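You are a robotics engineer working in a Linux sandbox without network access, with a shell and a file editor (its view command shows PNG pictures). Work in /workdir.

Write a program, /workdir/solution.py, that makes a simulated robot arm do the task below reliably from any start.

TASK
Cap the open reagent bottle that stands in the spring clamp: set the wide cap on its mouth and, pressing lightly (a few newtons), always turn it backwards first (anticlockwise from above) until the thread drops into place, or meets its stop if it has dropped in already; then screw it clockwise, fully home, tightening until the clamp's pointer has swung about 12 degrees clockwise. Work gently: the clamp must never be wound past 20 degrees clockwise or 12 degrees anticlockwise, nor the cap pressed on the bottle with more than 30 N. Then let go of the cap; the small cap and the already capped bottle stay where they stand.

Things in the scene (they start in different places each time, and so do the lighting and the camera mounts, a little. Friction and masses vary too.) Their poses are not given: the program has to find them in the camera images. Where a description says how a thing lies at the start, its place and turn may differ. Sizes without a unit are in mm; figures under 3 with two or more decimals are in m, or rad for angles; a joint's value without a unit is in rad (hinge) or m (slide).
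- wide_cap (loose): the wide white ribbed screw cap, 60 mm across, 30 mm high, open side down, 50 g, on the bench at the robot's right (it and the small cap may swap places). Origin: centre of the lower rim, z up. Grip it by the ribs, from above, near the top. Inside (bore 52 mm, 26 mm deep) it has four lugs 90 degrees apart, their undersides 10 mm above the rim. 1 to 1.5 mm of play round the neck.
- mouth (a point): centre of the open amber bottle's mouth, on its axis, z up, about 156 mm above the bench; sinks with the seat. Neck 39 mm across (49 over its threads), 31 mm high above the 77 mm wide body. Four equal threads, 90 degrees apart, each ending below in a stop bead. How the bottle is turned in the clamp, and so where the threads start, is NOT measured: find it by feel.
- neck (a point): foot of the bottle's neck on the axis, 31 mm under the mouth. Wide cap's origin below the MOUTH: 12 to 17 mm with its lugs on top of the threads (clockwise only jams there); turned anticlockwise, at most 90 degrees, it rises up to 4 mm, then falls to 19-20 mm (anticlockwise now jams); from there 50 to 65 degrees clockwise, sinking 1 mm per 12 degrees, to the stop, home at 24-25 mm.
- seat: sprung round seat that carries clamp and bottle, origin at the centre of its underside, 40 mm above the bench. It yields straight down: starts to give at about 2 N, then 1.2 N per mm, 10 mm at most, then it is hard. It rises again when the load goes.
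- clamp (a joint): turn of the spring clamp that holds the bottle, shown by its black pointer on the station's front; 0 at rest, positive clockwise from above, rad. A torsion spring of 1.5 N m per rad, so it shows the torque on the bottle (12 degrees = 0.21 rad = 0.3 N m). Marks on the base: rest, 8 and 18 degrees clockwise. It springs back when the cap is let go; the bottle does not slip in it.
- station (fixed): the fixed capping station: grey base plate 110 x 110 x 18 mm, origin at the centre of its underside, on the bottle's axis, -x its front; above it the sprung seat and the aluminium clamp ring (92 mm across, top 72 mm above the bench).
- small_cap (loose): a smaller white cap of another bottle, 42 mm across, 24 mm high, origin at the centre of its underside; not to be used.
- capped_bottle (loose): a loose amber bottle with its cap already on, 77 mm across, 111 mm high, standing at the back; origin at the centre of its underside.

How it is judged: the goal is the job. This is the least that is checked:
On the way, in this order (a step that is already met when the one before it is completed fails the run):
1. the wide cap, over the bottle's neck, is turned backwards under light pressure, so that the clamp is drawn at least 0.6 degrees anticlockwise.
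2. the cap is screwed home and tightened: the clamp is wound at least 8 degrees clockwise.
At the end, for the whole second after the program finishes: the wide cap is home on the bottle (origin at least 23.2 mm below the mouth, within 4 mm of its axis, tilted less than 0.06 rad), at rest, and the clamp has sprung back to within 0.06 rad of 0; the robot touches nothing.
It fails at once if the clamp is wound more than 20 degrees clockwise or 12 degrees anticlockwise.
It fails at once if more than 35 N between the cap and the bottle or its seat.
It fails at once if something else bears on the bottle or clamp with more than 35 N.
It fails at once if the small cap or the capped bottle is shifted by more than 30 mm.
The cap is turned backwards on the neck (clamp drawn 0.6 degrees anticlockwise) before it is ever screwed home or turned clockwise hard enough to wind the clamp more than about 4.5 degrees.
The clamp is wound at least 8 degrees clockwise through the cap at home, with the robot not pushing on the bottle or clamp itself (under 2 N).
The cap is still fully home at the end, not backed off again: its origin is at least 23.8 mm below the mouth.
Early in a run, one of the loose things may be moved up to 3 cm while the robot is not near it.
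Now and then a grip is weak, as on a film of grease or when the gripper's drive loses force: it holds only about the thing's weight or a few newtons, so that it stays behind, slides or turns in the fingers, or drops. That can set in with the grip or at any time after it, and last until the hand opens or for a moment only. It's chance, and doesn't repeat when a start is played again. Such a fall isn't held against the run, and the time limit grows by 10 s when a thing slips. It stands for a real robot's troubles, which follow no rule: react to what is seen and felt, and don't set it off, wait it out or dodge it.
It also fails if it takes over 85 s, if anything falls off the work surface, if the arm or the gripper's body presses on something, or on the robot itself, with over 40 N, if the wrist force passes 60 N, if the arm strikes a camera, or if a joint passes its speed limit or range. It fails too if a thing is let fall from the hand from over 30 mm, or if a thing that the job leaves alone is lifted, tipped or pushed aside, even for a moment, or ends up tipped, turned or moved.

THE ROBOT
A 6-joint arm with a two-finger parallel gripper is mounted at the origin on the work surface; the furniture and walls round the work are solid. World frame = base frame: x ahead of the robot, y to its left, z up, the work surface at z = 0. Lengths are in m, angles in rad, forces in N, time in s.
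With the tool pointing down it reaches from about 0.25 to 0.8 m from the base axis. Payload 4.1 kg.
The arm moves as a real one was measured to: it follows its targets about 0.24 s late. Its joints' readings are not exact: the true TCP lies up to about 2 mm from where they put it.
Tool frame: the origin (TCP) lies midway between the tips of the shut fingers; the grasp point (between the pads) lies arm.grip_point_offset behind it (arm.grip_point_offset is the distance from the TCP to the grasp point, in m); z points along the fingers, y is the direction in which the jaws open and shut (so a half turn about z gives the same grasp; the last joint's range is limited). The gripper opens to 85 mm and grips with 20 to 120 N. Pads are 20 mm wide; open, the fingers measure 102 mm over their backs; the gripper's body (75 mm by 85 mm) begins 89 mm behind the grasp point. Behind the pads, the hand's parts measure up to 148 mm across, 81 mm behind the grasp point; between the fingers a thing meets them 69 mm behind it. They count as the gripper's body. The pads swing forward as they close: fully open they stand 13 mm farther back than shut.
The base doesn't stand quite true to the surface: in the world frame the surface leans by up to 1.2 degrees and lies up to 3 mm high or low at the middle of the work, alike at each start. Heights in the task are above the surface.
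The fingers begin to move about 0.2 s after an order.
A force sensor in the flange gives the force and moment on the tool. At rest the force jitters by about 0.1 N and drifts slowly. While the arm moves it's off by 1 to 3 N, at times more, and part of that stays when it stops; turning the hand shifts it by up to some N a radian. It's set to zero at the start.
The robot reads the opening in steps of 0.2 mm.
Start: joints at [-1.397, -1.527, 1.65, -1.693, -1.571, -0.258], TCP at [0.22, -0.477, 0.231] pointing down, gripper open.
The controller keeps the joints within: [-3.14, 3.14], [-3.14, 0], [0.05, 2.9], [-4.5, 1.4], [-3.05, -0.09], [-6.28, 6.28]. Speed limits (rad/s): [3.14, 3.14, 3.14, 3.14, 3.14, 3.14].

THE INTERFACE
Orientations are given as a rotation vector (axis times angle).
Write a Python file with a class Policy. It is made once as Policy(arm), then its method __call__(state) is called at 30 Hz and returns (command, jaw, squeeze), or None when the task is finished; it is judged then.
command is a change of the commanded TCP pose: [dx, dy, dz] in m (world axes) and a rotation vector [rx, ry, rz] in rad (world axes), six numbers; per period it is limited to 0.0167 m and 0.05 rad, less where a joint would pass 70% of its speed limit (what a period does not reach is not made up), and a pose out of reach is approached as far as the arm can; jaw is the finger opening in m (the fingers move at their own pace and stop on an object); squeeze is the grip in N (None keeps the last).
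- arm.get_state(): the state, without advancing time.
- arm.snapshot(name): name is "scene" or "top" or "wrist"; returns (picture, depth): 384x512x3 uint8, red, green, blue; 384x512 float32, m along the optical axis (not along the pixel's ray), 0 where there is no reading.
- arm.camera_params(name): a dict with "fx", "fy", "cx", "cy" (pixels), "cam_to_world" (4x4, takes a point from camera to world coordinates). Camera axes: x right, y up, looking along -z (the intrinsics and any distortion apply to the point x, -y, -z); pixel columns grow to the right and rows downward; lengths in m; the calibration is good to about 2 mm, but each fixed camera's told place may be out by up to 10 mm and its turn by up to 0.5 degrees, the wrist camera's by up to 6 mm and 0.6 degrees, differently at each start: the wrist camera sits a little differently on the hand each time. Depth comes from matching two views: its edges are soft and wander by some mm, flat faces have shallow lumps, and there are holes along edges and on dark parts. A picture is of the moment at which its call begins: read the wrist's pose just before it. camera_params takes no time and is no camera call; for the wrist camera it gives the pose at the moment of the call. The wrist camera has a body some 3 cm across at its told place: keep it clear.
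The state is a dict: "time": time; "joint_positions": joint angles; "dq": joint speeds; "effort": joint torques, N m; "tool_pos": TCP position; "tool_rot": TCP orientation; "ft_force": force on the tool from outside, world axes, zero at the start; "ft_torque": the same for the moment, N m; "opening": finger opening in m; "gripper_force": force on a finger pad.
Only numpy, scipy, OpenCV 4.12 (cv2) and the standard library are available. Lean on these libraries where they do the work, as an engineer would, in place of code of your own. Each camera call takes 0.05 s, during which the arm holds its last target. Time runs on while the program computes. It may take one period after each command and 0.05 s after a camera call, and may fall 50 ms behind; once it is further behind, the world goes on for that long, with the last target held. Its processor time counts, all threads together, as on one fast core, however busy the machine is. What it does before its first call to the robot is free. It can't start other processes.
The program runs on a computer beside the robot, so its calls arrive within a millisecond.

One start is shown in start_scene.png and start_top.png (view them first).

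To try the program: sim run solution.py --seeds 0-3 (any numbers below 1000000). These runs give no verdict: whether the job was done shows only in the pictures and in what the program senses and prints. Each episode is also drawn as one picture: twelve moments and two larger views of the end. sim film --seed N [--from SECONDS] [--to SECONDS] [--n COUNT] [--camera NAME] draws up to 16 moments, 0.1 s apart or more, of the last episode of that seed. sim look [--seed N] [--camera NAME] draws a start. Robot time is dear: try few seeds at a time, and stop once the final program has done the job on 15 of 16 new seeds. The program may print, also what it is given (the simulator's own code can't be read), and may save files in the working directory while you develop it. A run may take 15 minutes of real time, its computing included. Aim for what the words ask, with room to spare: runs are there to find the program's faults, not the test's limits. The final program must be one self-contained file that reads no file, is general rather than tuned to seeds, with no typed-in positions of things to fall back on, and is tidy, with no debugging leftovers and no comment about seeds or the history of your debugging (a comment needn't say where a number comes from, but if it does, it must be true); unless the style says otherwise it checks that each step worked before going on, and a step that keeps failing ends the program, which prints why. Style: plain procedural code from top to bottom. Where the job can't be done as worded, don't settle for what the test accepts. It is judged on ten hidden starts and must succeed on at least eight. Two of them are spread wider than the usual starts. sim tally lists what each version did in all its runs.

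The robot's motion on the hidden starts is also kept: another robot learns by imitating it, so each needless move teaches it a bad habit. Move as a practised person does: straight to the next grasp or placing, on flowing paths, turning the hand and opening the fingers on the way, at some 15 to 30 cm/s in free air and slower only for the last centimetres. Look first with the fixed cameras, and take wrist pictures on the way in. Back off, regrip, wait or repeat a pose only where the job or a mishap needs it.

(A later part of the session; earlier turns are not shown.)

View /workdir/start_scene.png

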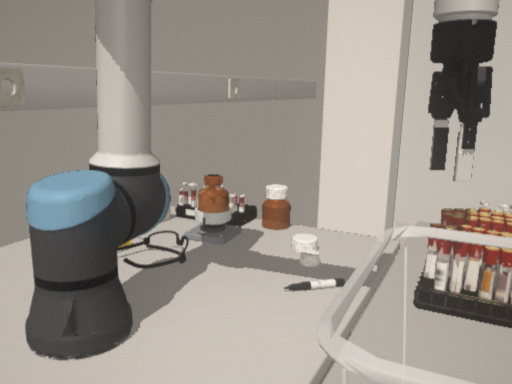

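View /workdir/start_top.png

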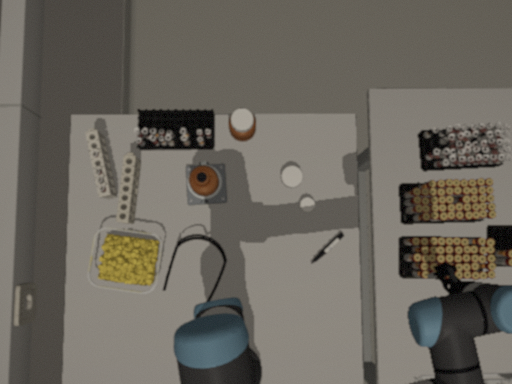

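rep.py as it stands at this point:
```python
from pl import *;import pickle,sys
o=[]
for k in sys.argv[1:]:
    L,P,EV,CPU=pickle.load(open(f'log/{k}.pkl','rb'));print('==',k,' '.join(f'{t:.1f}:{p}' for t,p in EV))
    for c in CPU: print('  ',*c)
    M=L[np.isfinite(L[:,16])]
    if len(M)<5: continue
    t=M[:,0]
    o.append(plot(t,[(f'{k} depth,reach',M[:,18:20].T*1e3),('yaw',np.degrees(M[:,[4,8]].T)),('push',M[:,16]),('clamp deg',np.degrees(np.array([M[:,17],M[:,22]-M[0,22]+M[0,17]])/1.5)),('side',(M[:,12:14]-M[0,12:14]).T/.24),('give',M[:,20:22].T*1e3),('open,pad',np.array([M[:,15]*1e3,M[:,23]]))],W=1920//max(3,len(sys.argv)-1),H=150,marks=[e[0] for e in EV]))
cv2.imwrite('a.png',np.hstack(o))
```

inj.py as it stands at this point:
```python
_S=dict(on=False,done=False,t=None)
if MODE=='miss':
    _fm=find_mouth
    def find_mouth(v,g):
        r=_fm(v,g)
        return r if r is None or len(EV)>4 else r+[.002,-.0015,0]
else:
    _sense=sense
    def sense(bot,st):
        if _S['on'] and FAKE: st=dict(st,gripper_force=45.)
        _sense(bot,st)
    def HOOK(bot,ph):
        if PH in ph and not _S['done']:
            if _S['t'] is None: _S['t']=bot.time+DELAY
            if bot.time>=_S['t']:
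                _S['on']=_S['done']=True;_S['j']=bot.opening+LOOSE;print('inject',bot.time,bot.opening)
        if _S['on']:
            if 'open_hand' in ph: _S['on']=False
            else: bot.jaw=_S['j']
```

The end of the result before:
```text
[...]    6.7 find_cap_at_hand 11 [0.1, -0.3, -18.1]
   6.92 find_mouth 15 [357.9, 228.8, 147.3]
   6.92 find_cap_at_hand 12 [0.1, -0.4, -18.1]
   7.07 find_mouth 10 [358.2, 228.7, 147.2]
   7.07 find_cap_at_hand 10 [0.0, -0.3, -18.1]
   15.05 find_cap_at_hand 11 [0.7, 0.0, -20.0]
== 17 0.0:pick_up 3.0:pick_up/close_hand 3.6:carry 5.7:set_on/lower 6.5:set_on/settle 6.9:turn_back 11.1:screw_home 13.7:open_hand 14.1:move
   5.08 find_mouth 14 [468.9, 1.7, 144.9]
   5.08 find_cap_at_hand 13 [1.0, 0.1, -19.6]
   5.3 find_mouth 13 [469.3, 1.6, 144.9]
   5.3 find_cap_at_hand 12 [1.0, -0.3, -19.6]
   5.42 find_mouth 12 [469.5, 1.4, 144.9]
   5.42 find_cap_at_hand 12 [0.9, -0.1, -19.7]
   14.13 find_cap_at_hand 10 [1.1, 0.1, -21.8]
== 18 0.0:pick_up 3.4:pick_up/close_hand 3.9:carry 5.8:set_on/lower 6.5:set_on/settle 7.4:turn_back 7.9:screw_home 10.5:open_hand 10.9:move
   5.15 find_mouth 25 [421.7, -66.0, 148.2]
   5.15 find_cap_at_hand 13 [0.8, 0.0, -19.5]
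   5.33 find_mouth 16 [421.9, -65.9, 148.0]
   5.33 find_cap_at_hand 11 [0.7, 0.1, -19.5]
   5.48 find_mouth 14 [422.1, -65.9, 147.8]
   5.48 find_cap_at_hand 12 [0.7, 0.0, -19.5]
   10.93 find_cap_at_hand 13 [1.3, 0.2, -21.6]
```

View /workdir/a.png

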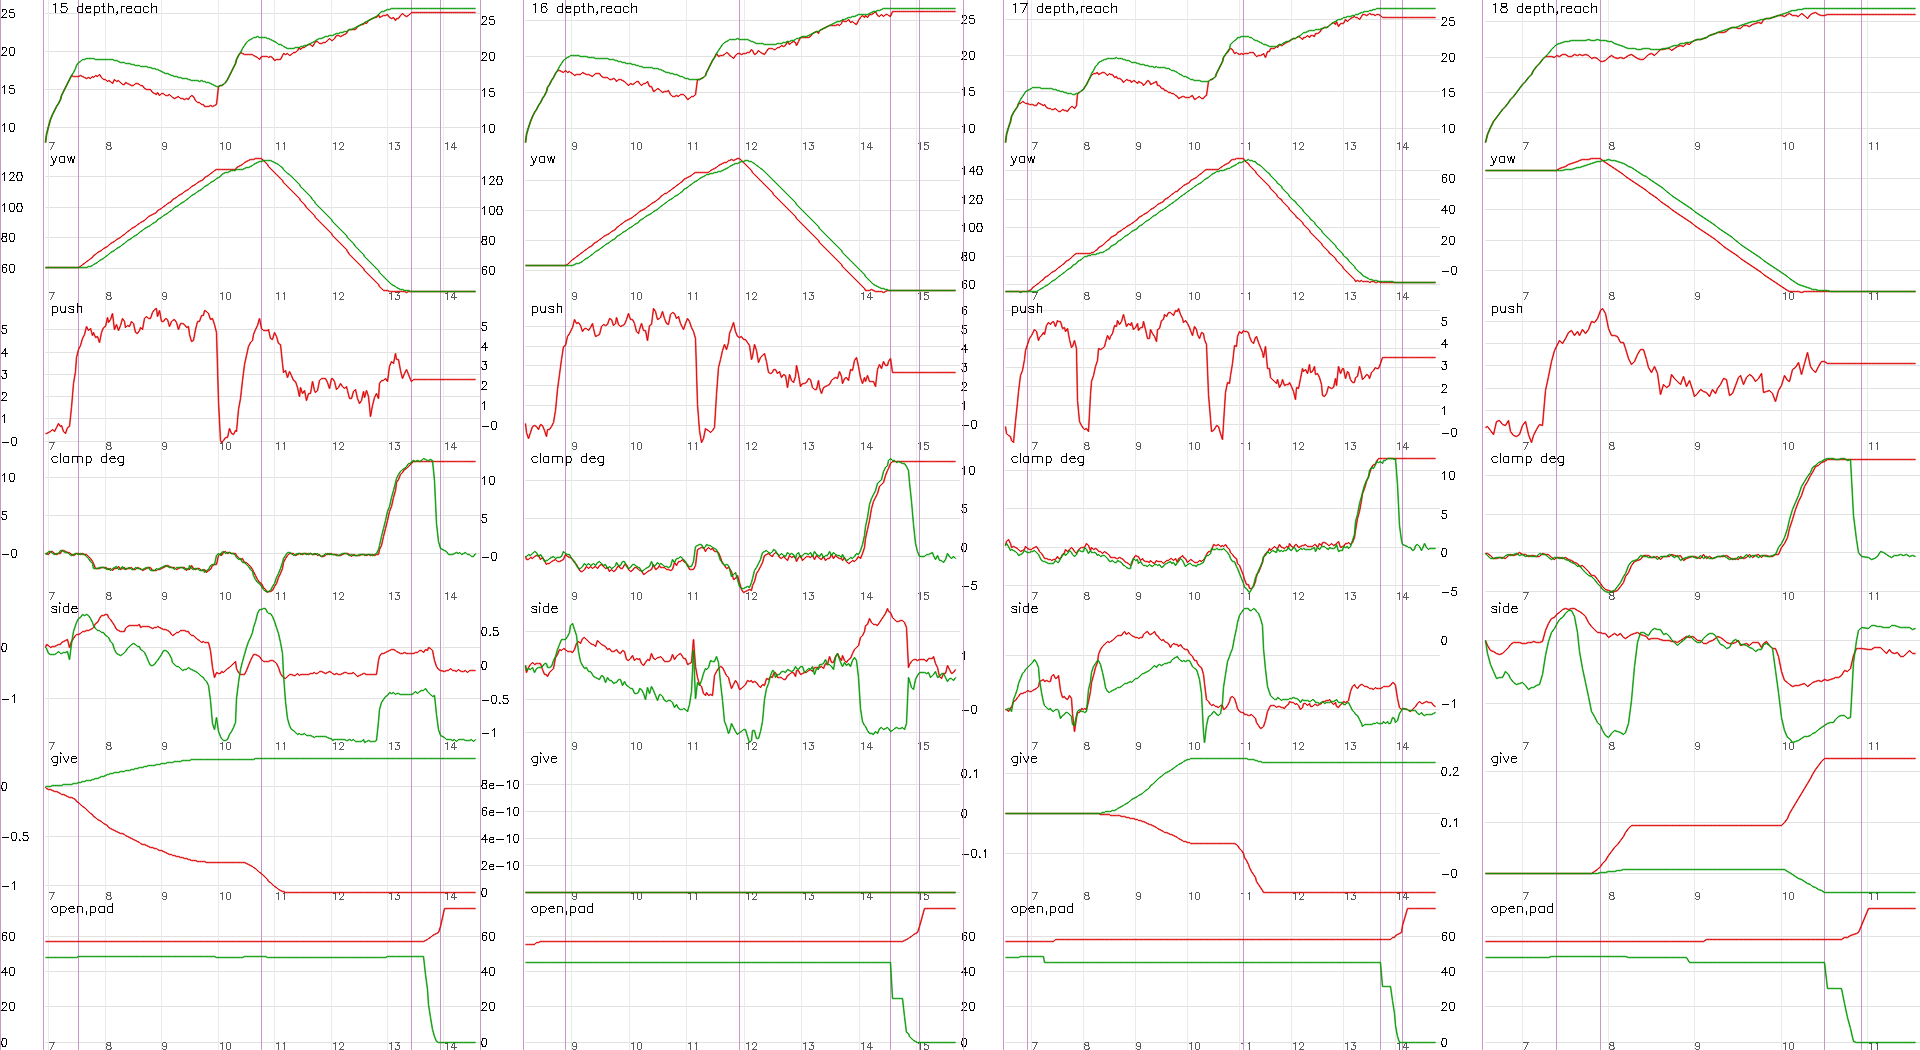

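```bash
cd /workdir; python3 - <<'E'
import pickle,numpy as np
np.set_printoptions(precision=3,suppress=True,linewidth=200)
for k in (14,16,13):
    L,P,EV,CPU=pickle.load(open(f'log/{k}.pkl','rb'));t=[e[0] for e in EV if e[1]=='carry'][0];m=(L[:,0]>t-.25)&(L[:,0]<t+.35);print(L[m][:,[0,15,23,11]].T*[[1],[1e3],[1],[1]])
s=open('inj.py').read()
s=s.replace("[.002,-.0015,0]","[.004,-.002,0]").replace("        if _S['on'] and FAKE","        _S['F']=st['gripper_force']\n        if _S['on'] and FAKE").replace("else: bot.jaw=_S['j']","""else:
                if bot.time>_S['t']+.3: _S['j']+=(_S['F']-TF)*6e-6
                bot.jaw=_S['j']""")
open('inj.py','w').write(s)
E
mk(){ (cat solution.py devtail.py; echo "MODE='$2';PH='$3';DELAY=$4;FAKE=$5;LOOSE=$6;TF=$8"; cat inj.py) > dev_$1.py; sim run dev_$1.py --seeds $7-$7 | grep -v "drawn\|printed\|1 run"; }
mk a miss x 0 0 0 15 0; mk b weak lower 0.4 1 .003 16 1; mk c weak turn_back .3 1 .003 17 1.5; mk d weak screw 0.5 1 .003 18 2; python3 rep.py 19 20 21 22 | grep "==\|at_hand\|mouth"
```

View /workdir/a.png

```text
[[ 3.517  3.55   3.583  3.617  3.65   3.683  3.717  3.75   3.783  3.817  3.85   3.883  3.917  3.95   3.983  4.017  4.05   4.083]
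 [64.959 60.888 58.941 57.525 56.817 56.817 56.64  55.578 55.578 57.348 58.056 58.233 58.41  58.41  58.41  58.41  58.41  61.95 ]
 [ 0.     1.186 20.019 37.927 46.432 47.303 47.789 43.31  43.308 18.955  4.746  2.305  1.299  1.269  1.24   1.4    1.642  0.   ]
 [-0.552  1.137  5.913  7.782  5.862  2.832  0.24  -0.829 -1.043 -1.065 -1.288 -1.333 -1.234 -1.197 -1.098 -1.191 -1.068 -0.683]]
[[ 3.683  3.717  3.75   3.783  3.817  3.85   3.883  3.917  3.95   3.983  4.017  4.05   4.083  4.117  4.15   4.183  4.217  4.25 ]
 [64.959 60.888 58.941 57.525 56.463 56.286 55.401 55.224 55.578 58.233 58.056 58.056 58.233 58.233 58.233 58.233 61.773 66.729]
 [ 0.     0.372 16.    33.508 46.432 47.171 41.119 48.887 44.797  4.596  4.433  4.395  3.917  2.846  2.823  2.804  0.     0.   ]
 [ 0.396  0.497  4.993  6.707  5.976  3.228  2.458  0.276 -0.603 -0.63  -0.586 -0.572 -0.786 -0.586 -0.773 -0.598 -0.343 -0.281]]
[[ 3.417  3.45   3.483  3.517  3.55   3.583  3.617  3.65   3.683  3.717  3.75   3.783  3.817  3.85   3.883  3.917  3.95   3.983]
 [64.959 60.888 58.941 57.525 57.171 56.994 56.994 56.994 56.994 56.994 56.994 56.994 56.994 56.994 56.994 56.994 56.994 56.994]
 [ 0.     1.301 22.415 40.529 46.51  47.432 47.826 47.82  47.82  47.821 47.822 47.822 47.821 47.82  47.82  47.82  47.82  47.819]
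 [ 0.662  1.63   7.392 10.011  7.369  4.16   1.367  0.046 -0.379 -0.425 -0.253 -0.455 -0.352 -0.592 -1.375 -1.58  -1.423 -1.326]]
seed 15: ran (16.48 s)
  peaks (forces smoothed over 0.04 s; joint_speed as a share of its limit): {'wrist_N': 13.74, 'joint_speed': 0.22}
    the cap has caught on the neck: sighting the mouth again
    done: the cap is 24.4 mm down and was tightened to 11.9 degrees
    log 19
seed 16: ran (20.65 s)
  peaks (forces smoothed over 0.04 s; joint_speed as a share of its limit): {'wrist_N': 5.48, 'joint_speed': 0.28}
    inject 6.4333 0.055223999999999995
    turning the cap back did not work: taking the cap afresh
    gripping the cap on the neck did not work: taking the cap afresh
    done: the cap is 24.9 mm down and was tightened to 12.2 degrees
    log 20
seed 17: ran (20.08 s)
  peaks (forces smoothed over 0.04 s; joint_speed as a share of its limit): {'wrist_N': 9.21, 'joint_speed': 0.25}
    inject 7.1333 0.056463
    turning the cap back did not work: taking the cap afresh
    done: the cap is 24.9 mm down and was tightened to 12.3 degrees
    log 21
seed 18: ran (16.42 s)
  peaks (forces smoothed over 0.04 s; joint_speed as a share of its limit): {'wrist_N': 8.73, 'joint_speed': 0.22}
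    inject 11.6667 0.055577999999999995
    done: the cap is 24.9 mm down and was tightened to 12.2 degrees
    log 22
== 19 0.0:pick_up 3.5:pick_up/close_hand 4.0:carry 5.9:set_on/lower 6.6:set_on/settle 6.7:set_on/sight_mouth/move 7.4:set_on/sight_mouth/wait 7.7:set_on/sight_mouth/move 8.3:set_on/lower 9.1:set_on/settle 9.6:turn_back 11.5:screw_home 14.1:open_hand 14.6:move
   5.25 find_mouth 20 [436.4, 151.2, 147.1]
   5.25 find_cap_at_hand 12 [1.5, -0.2, -19.3]
   5.47 find_mouth 24 None
   5.47 find_cap_at_hand 20 [1.4, -0.1, -19.2]
   5.62 find_mouth 20 [437.5, 149.5, 147.7]
   5.62 find_cap_at_hand 12 [1.4, -0.3, -19.2]
   6.7 find_cap_at_hand 11 [1.4, -0.2, -19.3]
   7.68 find_mouth 16 [438.2, 146.8, 147.2]
   14.57 find_cap_at_hand 10 [2.0, -0.9, -21.1]
== 20 0.0:pick_up 3.7:pick_up/close_hand 4.2:carry 6.0:set_on/lower 6.8:set_on/settle 7.5:turn_back 8.9:open_hand 9.4:regrip/move 9.6:regrip/wait 9.9:regrip/close_hand 10.4:regrip/settle 10.6:open_hand 10.8:regrip/move 10.9:regrip/wait 11.2:regrip/close_hand 11.8:regrip/settle 12.1:turn_back 15.5:screw_home 18.2:open_hand 18.7:move
   5.42 find_mouth 24 [489.3, -62.9, 146.2]
   5.42 find_cap_at_hand 13 [0.8, -0.1, -19.5]
   5.67 find_mouth 15 [489.6, -62.9, 146.4]
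   5.67 find_cap_at_hand 11 [0.9, 0.2, -19.5]
   5.75 find_mouth 20 [489.7, -62.9, 146.5]
   5.75 find_cap_at_hand 14 [0.9, 0.2, -19.5]
   9.37 find_cap_at_hand 13 [1.7, 0.3, -29.6]
   10.42 find_cap_at_hand 11 [-0.4, 0.2, -18.6]
   10.83 find_cap_at_hand 12 [-0.0, 0.2, -22.2]
   11.75 find_cap_at_hand 13 [-0.1, 0.1, -19.8]
   18.73 find_cap_at_hand 9 [0.3, 0.5, -20.9]
== 21 0.0:pick_up 3.4:pick_up/close_hand 4.0:carry 5.6:set_on/lower 6.3:set_on/settle 6.8:turn_back 8.7:open_hand 9.1:regrip/move 9.2:regrip/wait 9.5:regrip/close_hand 10.0:regrip/settle 10.3:turn_back 15.0:screw_home 17.6:open_hand 18.2:move
   4.92 find_mouth 17 [475.5, -57.2, 148.2]
   4.92 find_cap_at_hand 12 [1.1, -0.0, -19.2]
   5.17 find_mouth 16 [475.5, -57.3, 148.3]
   5.17 find_cap_at_hand 10 [1.1, 0.2, -19.2]
   5.28 find_mouth 14 [475.5, -57.4, 148.3]
   5.28 find_cap_at_hand 12 [1.2, 0.1, -19.2]
   9.07 find_cap_at_hand 14 [1.6, 0.3, -24.4]
   10.02 find_cap_at_hand 13 [-0.0, 0.3, -15.7]
   18.17 find_cap_at_hand 18 [-0.1, 0.6, -17.1]
== 22 0.0:pick_up 3.5:pick_up/close_hand 4.1:carry 6.5:set_on/lower 7.3:set_on/settle 8.0:turn_back 11.2:screw_home 14.1:open_hand 14.5:move
   5.88 find_mouth 23 [453.3, 186.3, 146.5]
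   5.88 find_cap_at_hand 12 [1.3, -0.2, -19.0]
   6.1 find_mouth 15 [453.5, 185.8, 146.5]
   6.1 find_cap_at_hand 12 [1.2, -0.1, -19.1]
   6.22 find_mouth 14 [453.8, 185.5, 146.6]
   6.22 find_cap_at_hand 12 [1.3, -0.1, -19.1]
   14.5 find_cap_at_hand 11 [1.4, 0.2, -22.1]
```

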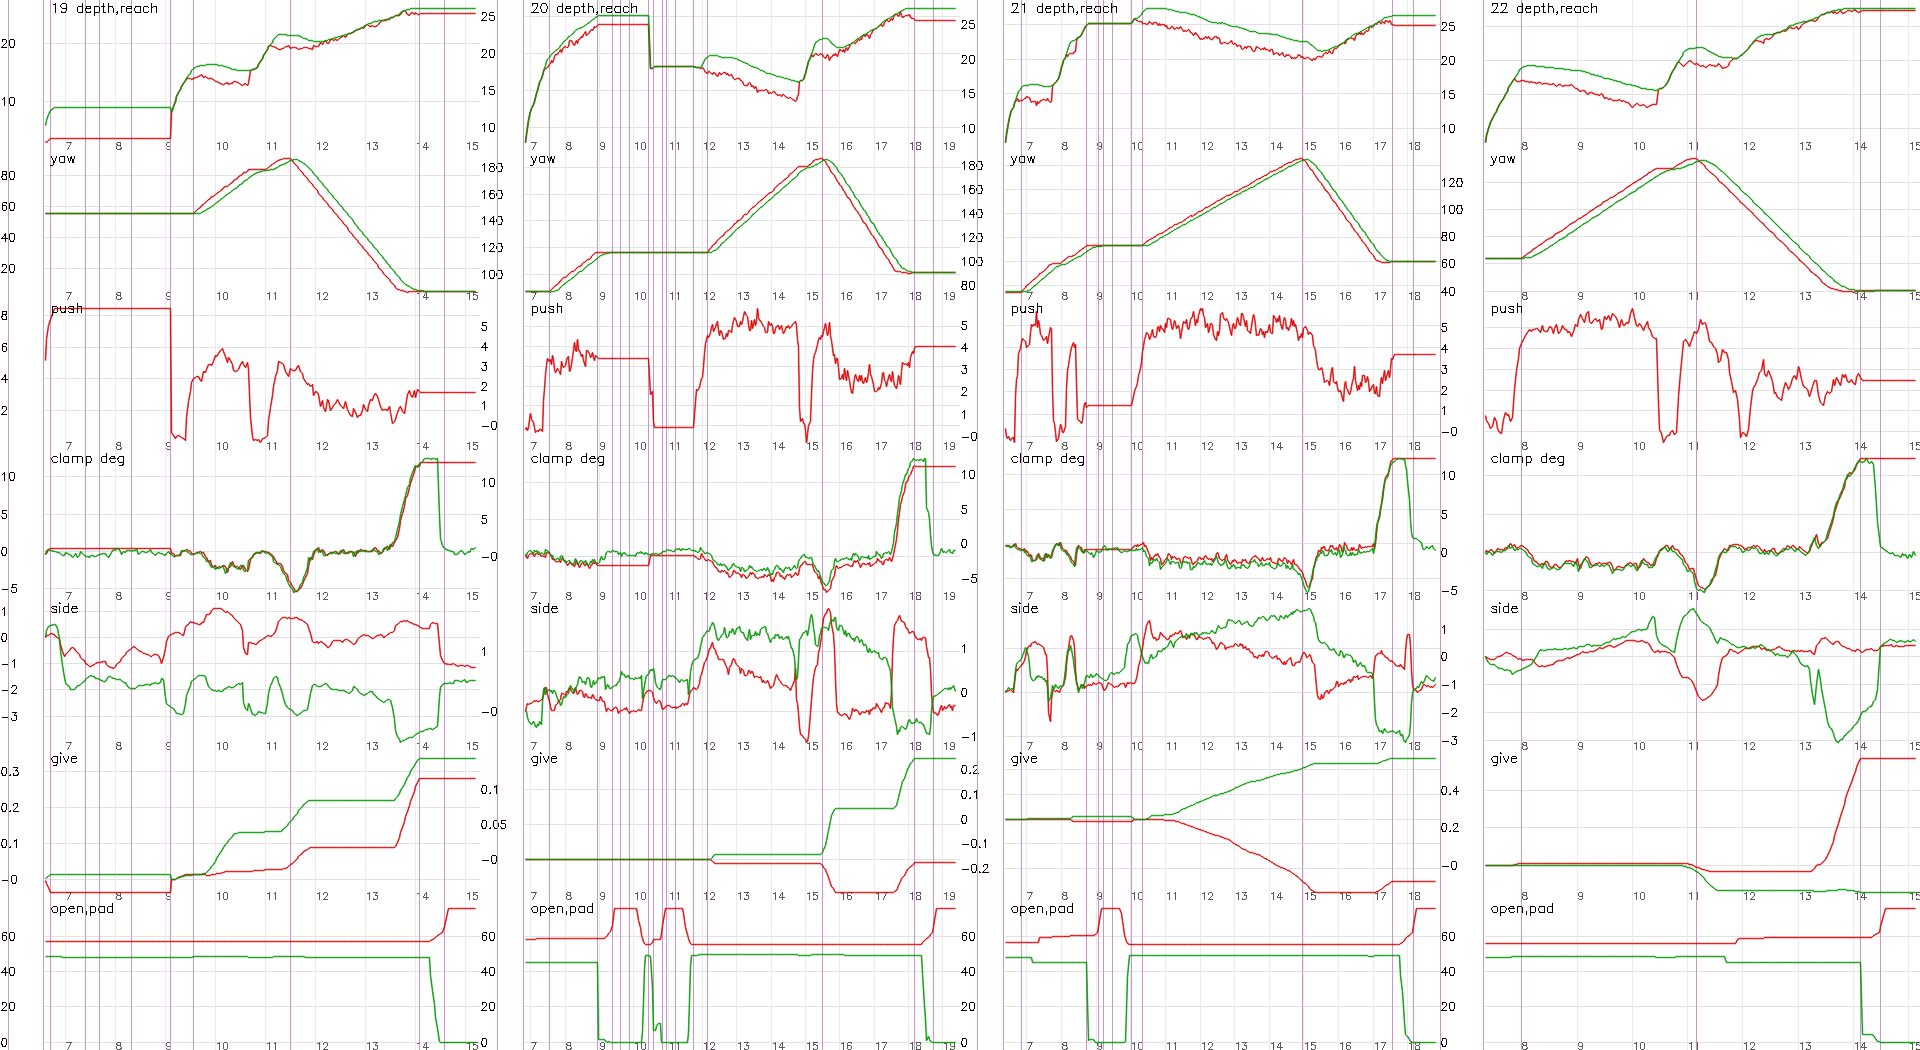

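```bash
cd /workdir; cat > v8.py <<'E'
import pickle,numpy as np,cv2,solution as S,sys
from types import SimpleNamespace as N
np.set_printoptions(precision=1,suppress=True,linewidth=200)
T=[]
for k in (19,15):
  L,P,EV,CPU=pickle.load(open(f'log/{k}.pkl','rb'));ms=[c for c in CPU if c[1]=='find_mouth'];g=np.array(ms[-1][3])/1e3
  for c in ms:
    v=N(**[p for p in P if round(p[0],2)==c[0]][0][2]);r=S.find_mouth(v,g);print(c,v.tcp*1e3,None if r is None else r*1e3)
    u,w=[int(a) for a in S.pixels(v,g)];im=cv2.resize(v.rgb[w-40:w+40,u-40:u+40,::-1],None,fx=6,fy=6,interpolation=cv2.INTER_CUBIC)
    h=cv2.applyColorMap(np.nan_to_num(np.clip((v.xyz[w-40:w+40,u-40:u+40,2]-g[2]+.012)/.016*255,0,255)).astype(np.uint8),cv2.COLORMAP_TURBO)
    if r is not None:
        a=np.arange(0,6.28,.2);x,y=S.pixels(v,r+.013*np.c_[np.cos(a),np.sin(a),0*a])
        for p,q in zip(x,y): cv2.circle(im,(int((p-u+40.5)*6),int((q-w+40.5)*6)),1,(0,255,0))
    T.append(np.vstack([im,cv2.resize(h,None,fx=6,fy=6,interpolation=0)]))
cv2.imwrite('a.png',cv2.resize(np.hstack(T),None,fx=.6,fy=.6,interpolation=cv2.INTER_AREA))
E
python3 v8.py
```

View /workdir/a.png

```text
(5.25, 'find_mouth', 20, [436.4, 151.2, 147.1]) [477.    9.8 168. ] [436.4 151.2 147.1]
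(5.47, 'find_mouth', 24, None) [464.2  58.3 188.1] None
(5.62, 'find_mouth', 20, [437.5, 149.5, 147.7]) [455.5  91.3 192.1] [437.5 149.5 147.7]
(7.68, 'find_mouth', 16, [438.2, 146.8, 147.2]) [408.7  99.4 188.2] [438.2 146.8 147.2]
(5.42, 'find_mouth', 30, None) [488.4 -69.5 186.4] None
(5.67, 'find_mouth', 14, [444.1, 72.4, 147.7]) [467.1 -13.3 191.5] [444.1  72.4 147.7]
(5.78, 'find_mouth', 14, [444.5, 72.0, 148.0]) [457.7  11.2 191. ] [444.5  72.  148. ]
```

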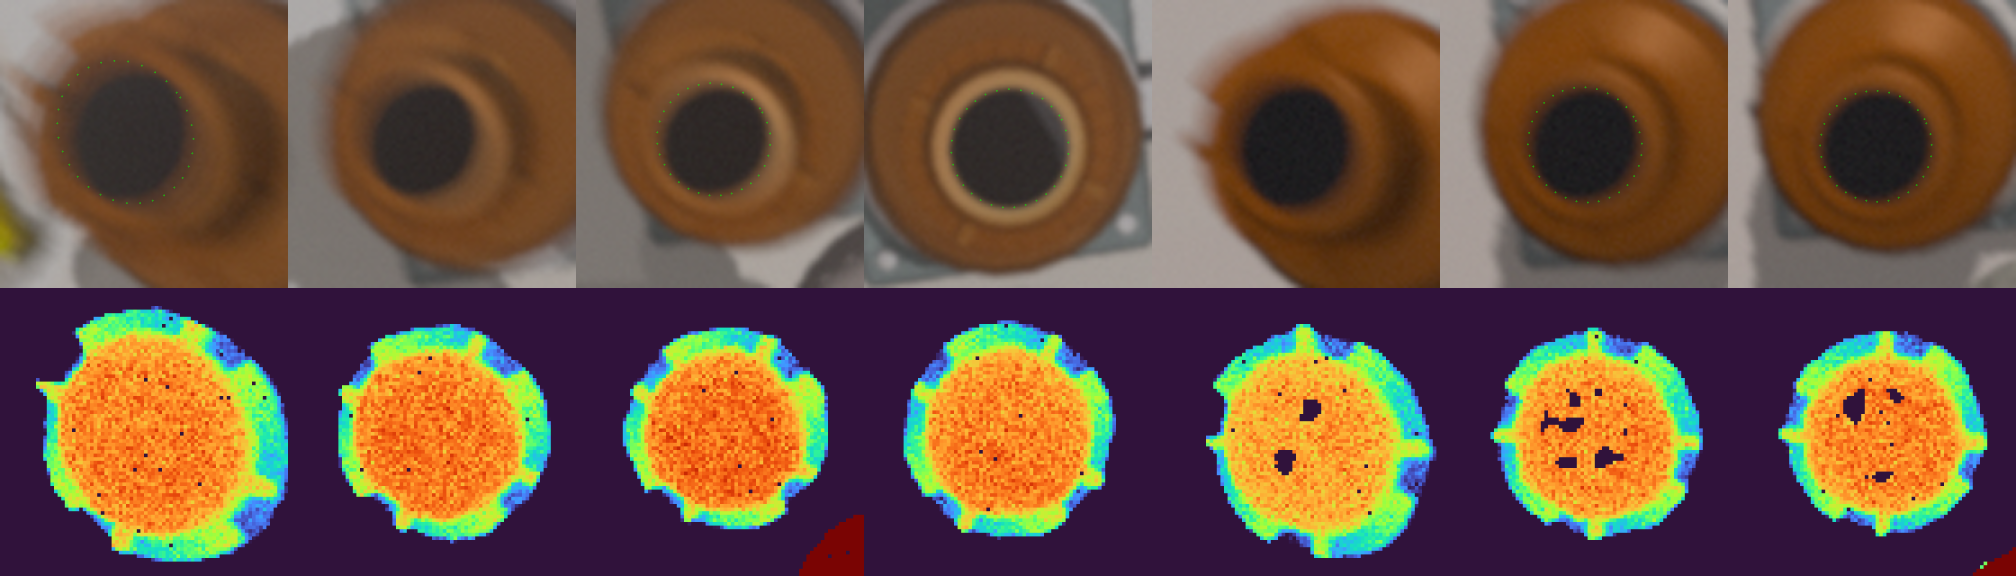

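```bash
cd /workdir; cat > v9.py <<'E'
import pickle,numpy as np,cv2,solution as S,sys
from types import SimpleNamespace as N
from scipy.optimize import least_squares
from scipy.special import expit
np.set_printoptions(precision=1,suppress=True,linewidth=200)
ang=np.arange(60)*6*S.DEG;sp=np.c_[np.cos(ang),np.sin(ang)]
def blurfit(v,g,vel):
    red=v.rgb[...,0].astype(np.float32)-v.rgb[...,2];rad=np.arange(.007,.0186,.0005)
    G=g[:2]+sp[:,None]*rad[:,None];G3=np.dstack([G,np.full(G.shape[:2],g[2])]);pr=cv2.remap(red,*S.pixels(v,G3),1)
    # drift of the image on the mouth's plane
    ray=g-v.camera[:,3];d=vel[:2]-ray[:2]*vel[2]/ray[2];d1=d/np.linalg.norm(d)
    dark=np.median(pr[:,:2]);pr=pr-dark
    def res(q):
        m=np.mean([expit((np.linalg.norm((G-g[:2])*1e3-q[:2]-s*q[2]*d1,axis=-1)-q[3])/q[4]) for s in np.linspace(-3/7,3/7,7)],0)
        a=(m*pr).sum(1)/(m*m).sum(1);return (m*a[:,None]-pr).ravel()
    q=least_squares(res,[0,0,3,13,.5]).x;return q,d,d1
def depthc(v,g):
    Z=v.xyz[...,2];m=(S.within(v.xyz,g,.028)&(Z>g[2]-.0014)&(Z<g[2]+.004)).astype(np.uint8);m=cv2.morphologyEx(cv2.morphologyEx(m,cv2.MORPH_CLOSE,np.ones((3,3))),cv2.MORPH_OPEN,np.ones((3,3)))
    c=max(cv2.findContours(m,0,1)[0],key=len)[:,0];p=v.xyz[c[:,1],c[:,0],:2];p=p[np.isfinite(p[:,0])]
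    return least_squares(lambda q:np.linalg.norm(p*1e3-q[:2],axis=1)-q[2],[*g[:2]*1e3,19],loss='cauchy').x
for k in [0,1,2,*range(11,23)]:
  L,P,EV,CPU=pickle.load(open(f'log/{k}.pkl','rb'));ms=[c for c in CPU if c[1]=='find_mouth'];g=np.array(ms[-1][3])/1e3
  v=N(**P[-1][2]);print(k,'final cap',(v.tcp+v.axes@S.find_cap_at_hand(v))*1e3)
  for c in ms:
    v=N(**[p for p in P if round(p[0],2)==c[0]][0][2]);i=np.argmin(abs(L[:,0]-c[0]));vel=(L[i,5:8]-L[i-1,5:8])/(L[i,0]-L[i-1,0])
    gg=g if c[3] is None else np.array(c[3])/1e3
    q,d,d1=blurfit(v,gg,vel);mid=gg[:2]*1e3+q[:2];dc=depthc(v,gg)
    print('   mid',mid,'lead',mid-abs(q[2])/2*d1,'depth',dc,'L %.1f v %.2f T %.1f'%(q[2],np.linalg.norm(d),q[2]/np.linalg.norm(d)),q[3:],'along %.1f'%((mid-dc[:2])@d1))
E
python3 v9.py
```

```text
0 final cap [421.8  50.  153.9]
   mid [420.5  50. ] lead [420.6  49.9] depth [420.9  49.6  17.9] L 0.2 v 0.22 T 1.0 [13.4  0.3] along 0.5
   mid [420.3  50.1] lead [420.4  49.8] depth [420.5  50.2  17.7] L 0.7 v 0.23 T 3.1 [13.2  0.4] along 0.0
   mid [420.5  50.1] lead [420.6  49.4] depth [420.6  50.   17.5] L 1.4 v 0.20 T 6.8 [13.1  0.5] along 0.1
1 final cap [419.  106.7 150.5]
   mid [418.4 107.4] lead [418.9 106.4] depth [419.3 105.9  17.5] L 2.3 v 0.28 T 8.0 [13.1  0.5] along 1.7
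   mid [418.6 107.4] lead [419.2 106.4] depth [419.2 106.5  17.4] L 2.4 v 0.25 T 9.5 [13.   0.5] along 1.1
   mid [418.8 107.2] lead [419.3 106.4] depth [419.4 106.7  17.4] L 1.9 v 0.19 T 10.4 [13.1  0.5] along 0.8
2 final cap [431.1  73.  151.8]
   mid [429.6  72.2] lead [429.8  71.9] depth [429.5  71.6  17.7] L 0.8 v 0.30 T 2.7 [13.3  0.3] along 0.6
   mid [430.1  72.3] lead [430.2  72. ] depth [429.7  71.6  17.7] L 0.8 v 0.22 T 3.6 [13.2  0.4] along 0.5
   mid [430.4  72.4] lead [430.6  72. ] depth [430.1  71.9  17.8] L 0.8 v 0.18 T 4.6 [13.1  0.4] along 0.3
11 final cap [431.1  72.9 151.8]
   mid [429.3  72.2] lead [429.4  72. ] depth [429.8  72.   17.5] L 0.6 v 0.30 T 2.1 [13.2  0.4] along 0.4
   mid [429.7  72.3] lead [429.9  71.9] depth [429.9  72.3  17.5] L 1.0 v 0.21 T 4.5 [13.1  0.4] along 0.1
   mid [429.9  72.3] lead [430.2  71.9] depth [430.1  72.6  17.8] L 1.1 v 0.18 T 5.8 [13.1  0.4] along -0.1
12 final cap [418.9 106.8 150.5]
   mid [418.4 107.4] lead [419.  106.4] depth [419.4 105.8  17.6] L 2.3 v 0.28 T 8.3 [13.1  0.5] along 1.8
   mid [418.6 107.4] lead [419.2 106.4] depth [419.3 106.4  17.5] L 2.4 v 0.25 T 9.6 [13.1  0.5] along 1.3
   mid [418.7 107.2] lead [419.3 106.3] depth [419.6 107.1  17.5] L 2.1 v 0.21 T 10.3 [13.1  0.5] along 0.6
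13 final cap [508.8 108.2 154.8]
   mid [506.4 108.1] lead [506.4 108.1] depth [506.4 107.8  17.7] L -0.0 v 0.30 T -0.0 [13.1  0.4] along 0.3
   mid [507. 108.] lead [506.9 107.6] depth [507.  107.6  17.6] L 1.0 v 0.24 T 3.9 [13.   0.4] along 0.4
   mid [507.3 107.9] lead [507.2 107.3] depth [507.5 107.9  17.4] L 1.4 v 0.21 T 6.4 [13.   0.4] along -0.0
14 final cap [502.8 133.2 153.5]
   mid [501.  133.3] lead [501.  132.8] depth [501.2 133.   17.7] L 0.9 v 0.31 T 2.8 [13.3  0.4] along 0.3
   mid [501.4 133. ] lead [501.3 132.5] depth [501.4 133.1  17.6] L 0.9 v 0.29 T 3.0 [13.2  0.4] along -0.2
   mid [501.5 132.8] lead [501.4 132.2] depth [501.8 132.9  17.7] L 1.2 v 0.27 T 4.4 [13.1  0.5] along -0.1
15 final cap [445.3  70.9 153.5]
   mid [443.8  72.9] lead [445.   69.9] depth [444.8  70.   17.1] L 6.5 v 0.29 T 22.7 [12.7  0.5] along 3.0
   mid [444.2  72.7] lead [445.3  69.8] depth [445.3  70.1  17.9] L 6.2 v 0.24 T 25.3 [12.8  0.5] along 2.8
   mid [444.6  72.1] lead [445.5  69.8] depth [445.7  70.6  17.4] L 4.8 v 0.20 T 23.8 [12.9  0.5] along 1.7
16 final cap [358.9 228.9 152.2]
   mid [357.7 228.7] lead [357.8 228.5] depth [358.  228.5  17.5] L 0.4 v 0.28 T 1.5 [13.2  0.4] along 0.3
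   mid [357.9 228.7] lead [358.2 228.3] depth [358.3 228.8  17.4] L 1.1 v 0.23 T 4.7 [13.1  0.5] along 0.1
   mid [358.2 228.6] lead [358.5 228. ] depth [358.3 229.   17.6] L 1.4 v 0.18 T 7.6 [13.   0.5] along -0.2
17 final cap [469.6   1.5 150.2]
   mid [468.9   1.7] lead [469.    1.3] depth [469.4   1.4  17.8] L 0.9 v 0.29 T 2.9 [13.3  0.4] along 0.4
   mid [469.2   1.6] lead [469.4   1. ] depth [469.6   1.9  17.7] L 1.2 v 0.24 T 5.0 [13.1  0.4] along -0.2
   mid [469.5   1.3] lead [469.7   0.7] depth [469.8   1.5  17.7] L 1.4 v 0.21 T 7.0 [13.   0.4] along 0.0
18 final cap [422.9 -66.2 152.6]
   mid [421.6 -66. ] lead [421.8 -66.2] depth [422.1 -66.1  17.8] L 0.6 v 0.30 T 2.0 [13.2  0.4] along 0.4
   mid [421.8 -65.9] lead [422.1 -66.4] depth [422.1 -65.8  17.8] L 1.2 v 0.22 T 5.2 [13.   0.4] along 0.0
   mid [422.  -65.9] lead [422.3 -66.5] depth [422.1 -65.6  17.6] L 1.3 v 0.19 T 6.7 [13.   0.4] along -0.2
19 final cap [439.  147.9 152.8]
   mid [436.8 150.1] lead [438.5 145.8] depth [438.3 146.4  17.7] L 9.2 v 0.31 T 30.0 [12.8  0.5] along 4.0
   mid [436.9 150.2] lead [438.  146.5] depth [438.3 146.7  17.8] L 7.6 v 0.24 T 31.3 [12.7  0.4] along 3.8
   mid [437.6 149.1] lead [438.4 146.4] depth [438.4 147.1  17.3] L 5.6 v 0.20 T 28.4 [12.6  0.5] along 2.1
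   mid [438.2 146.7] lead [438.6 147.3] depth [438.  147.1  17.6] L 1.4 v 0.03 T 49.0 [13.   0.4] along 0.2
20 final cap [490.  -62.3 151.6]
   mid [489.3 -62.9] lead [489.4 -63.1] depth [489.5 -63.1  17.8] L 0.4 v 0.29 T 1.6 [13.2  0.3] along 0.3
   mid [489.6 -62.9] lead [489.8 -63.4] depth [489.9 -62.6  17.7] L 1.1 v 0.26 T 4.2 [13.1  0.4] along -0.1
   mid [489.7 -63. ] lead [490.  -63.5] depth [489.7 -62.5  17.4] L 1.3 v 0.26 T 4.9 [13.1  0.4] along -0.4
21 final cap [475.6 -57.1 153.4]
   mid [475.6 -57.2] lead [475.8 -57.5] depth [476.  -57.4  17.7] L 0.7 v 0.27 T 2.4 [13.2  0.3] along 0.4
   mid [475.5 -57.3] lead [475.8 -57.6] depth [476.  -56.9  17.5] L 0.9 v 0.23 T 3.8 [13.1  0.4] along 0.1
   mid [475.6 -57.3] lead [476.  -57.9] depth [475.7 -57.3  17.7] L 1.4 v 0.20 T 6.8 [13.1  0.4] along 0.1
22 final cap [454.7 185.1 151.7]
   mid [453.3 186.3] lead [454.1 184.6] depth [454.6 184.6  17.5] L 3.8 v 0.28 T 13.4 [13.   0.4] along 2.0
   mid [453.5 185.8] lead [454.3 184.4] depth [454.6 184.7  17.6] L 3.3 v 0.23 T 14.6 [13.   0.5] along 1.5
   mid [453.7 185.5] lead [454.4 184.3] depth [454.5 184.8  17.4] L 2.8 v 0.19 T 14.7 [13.1  0.5] along 1.0
```

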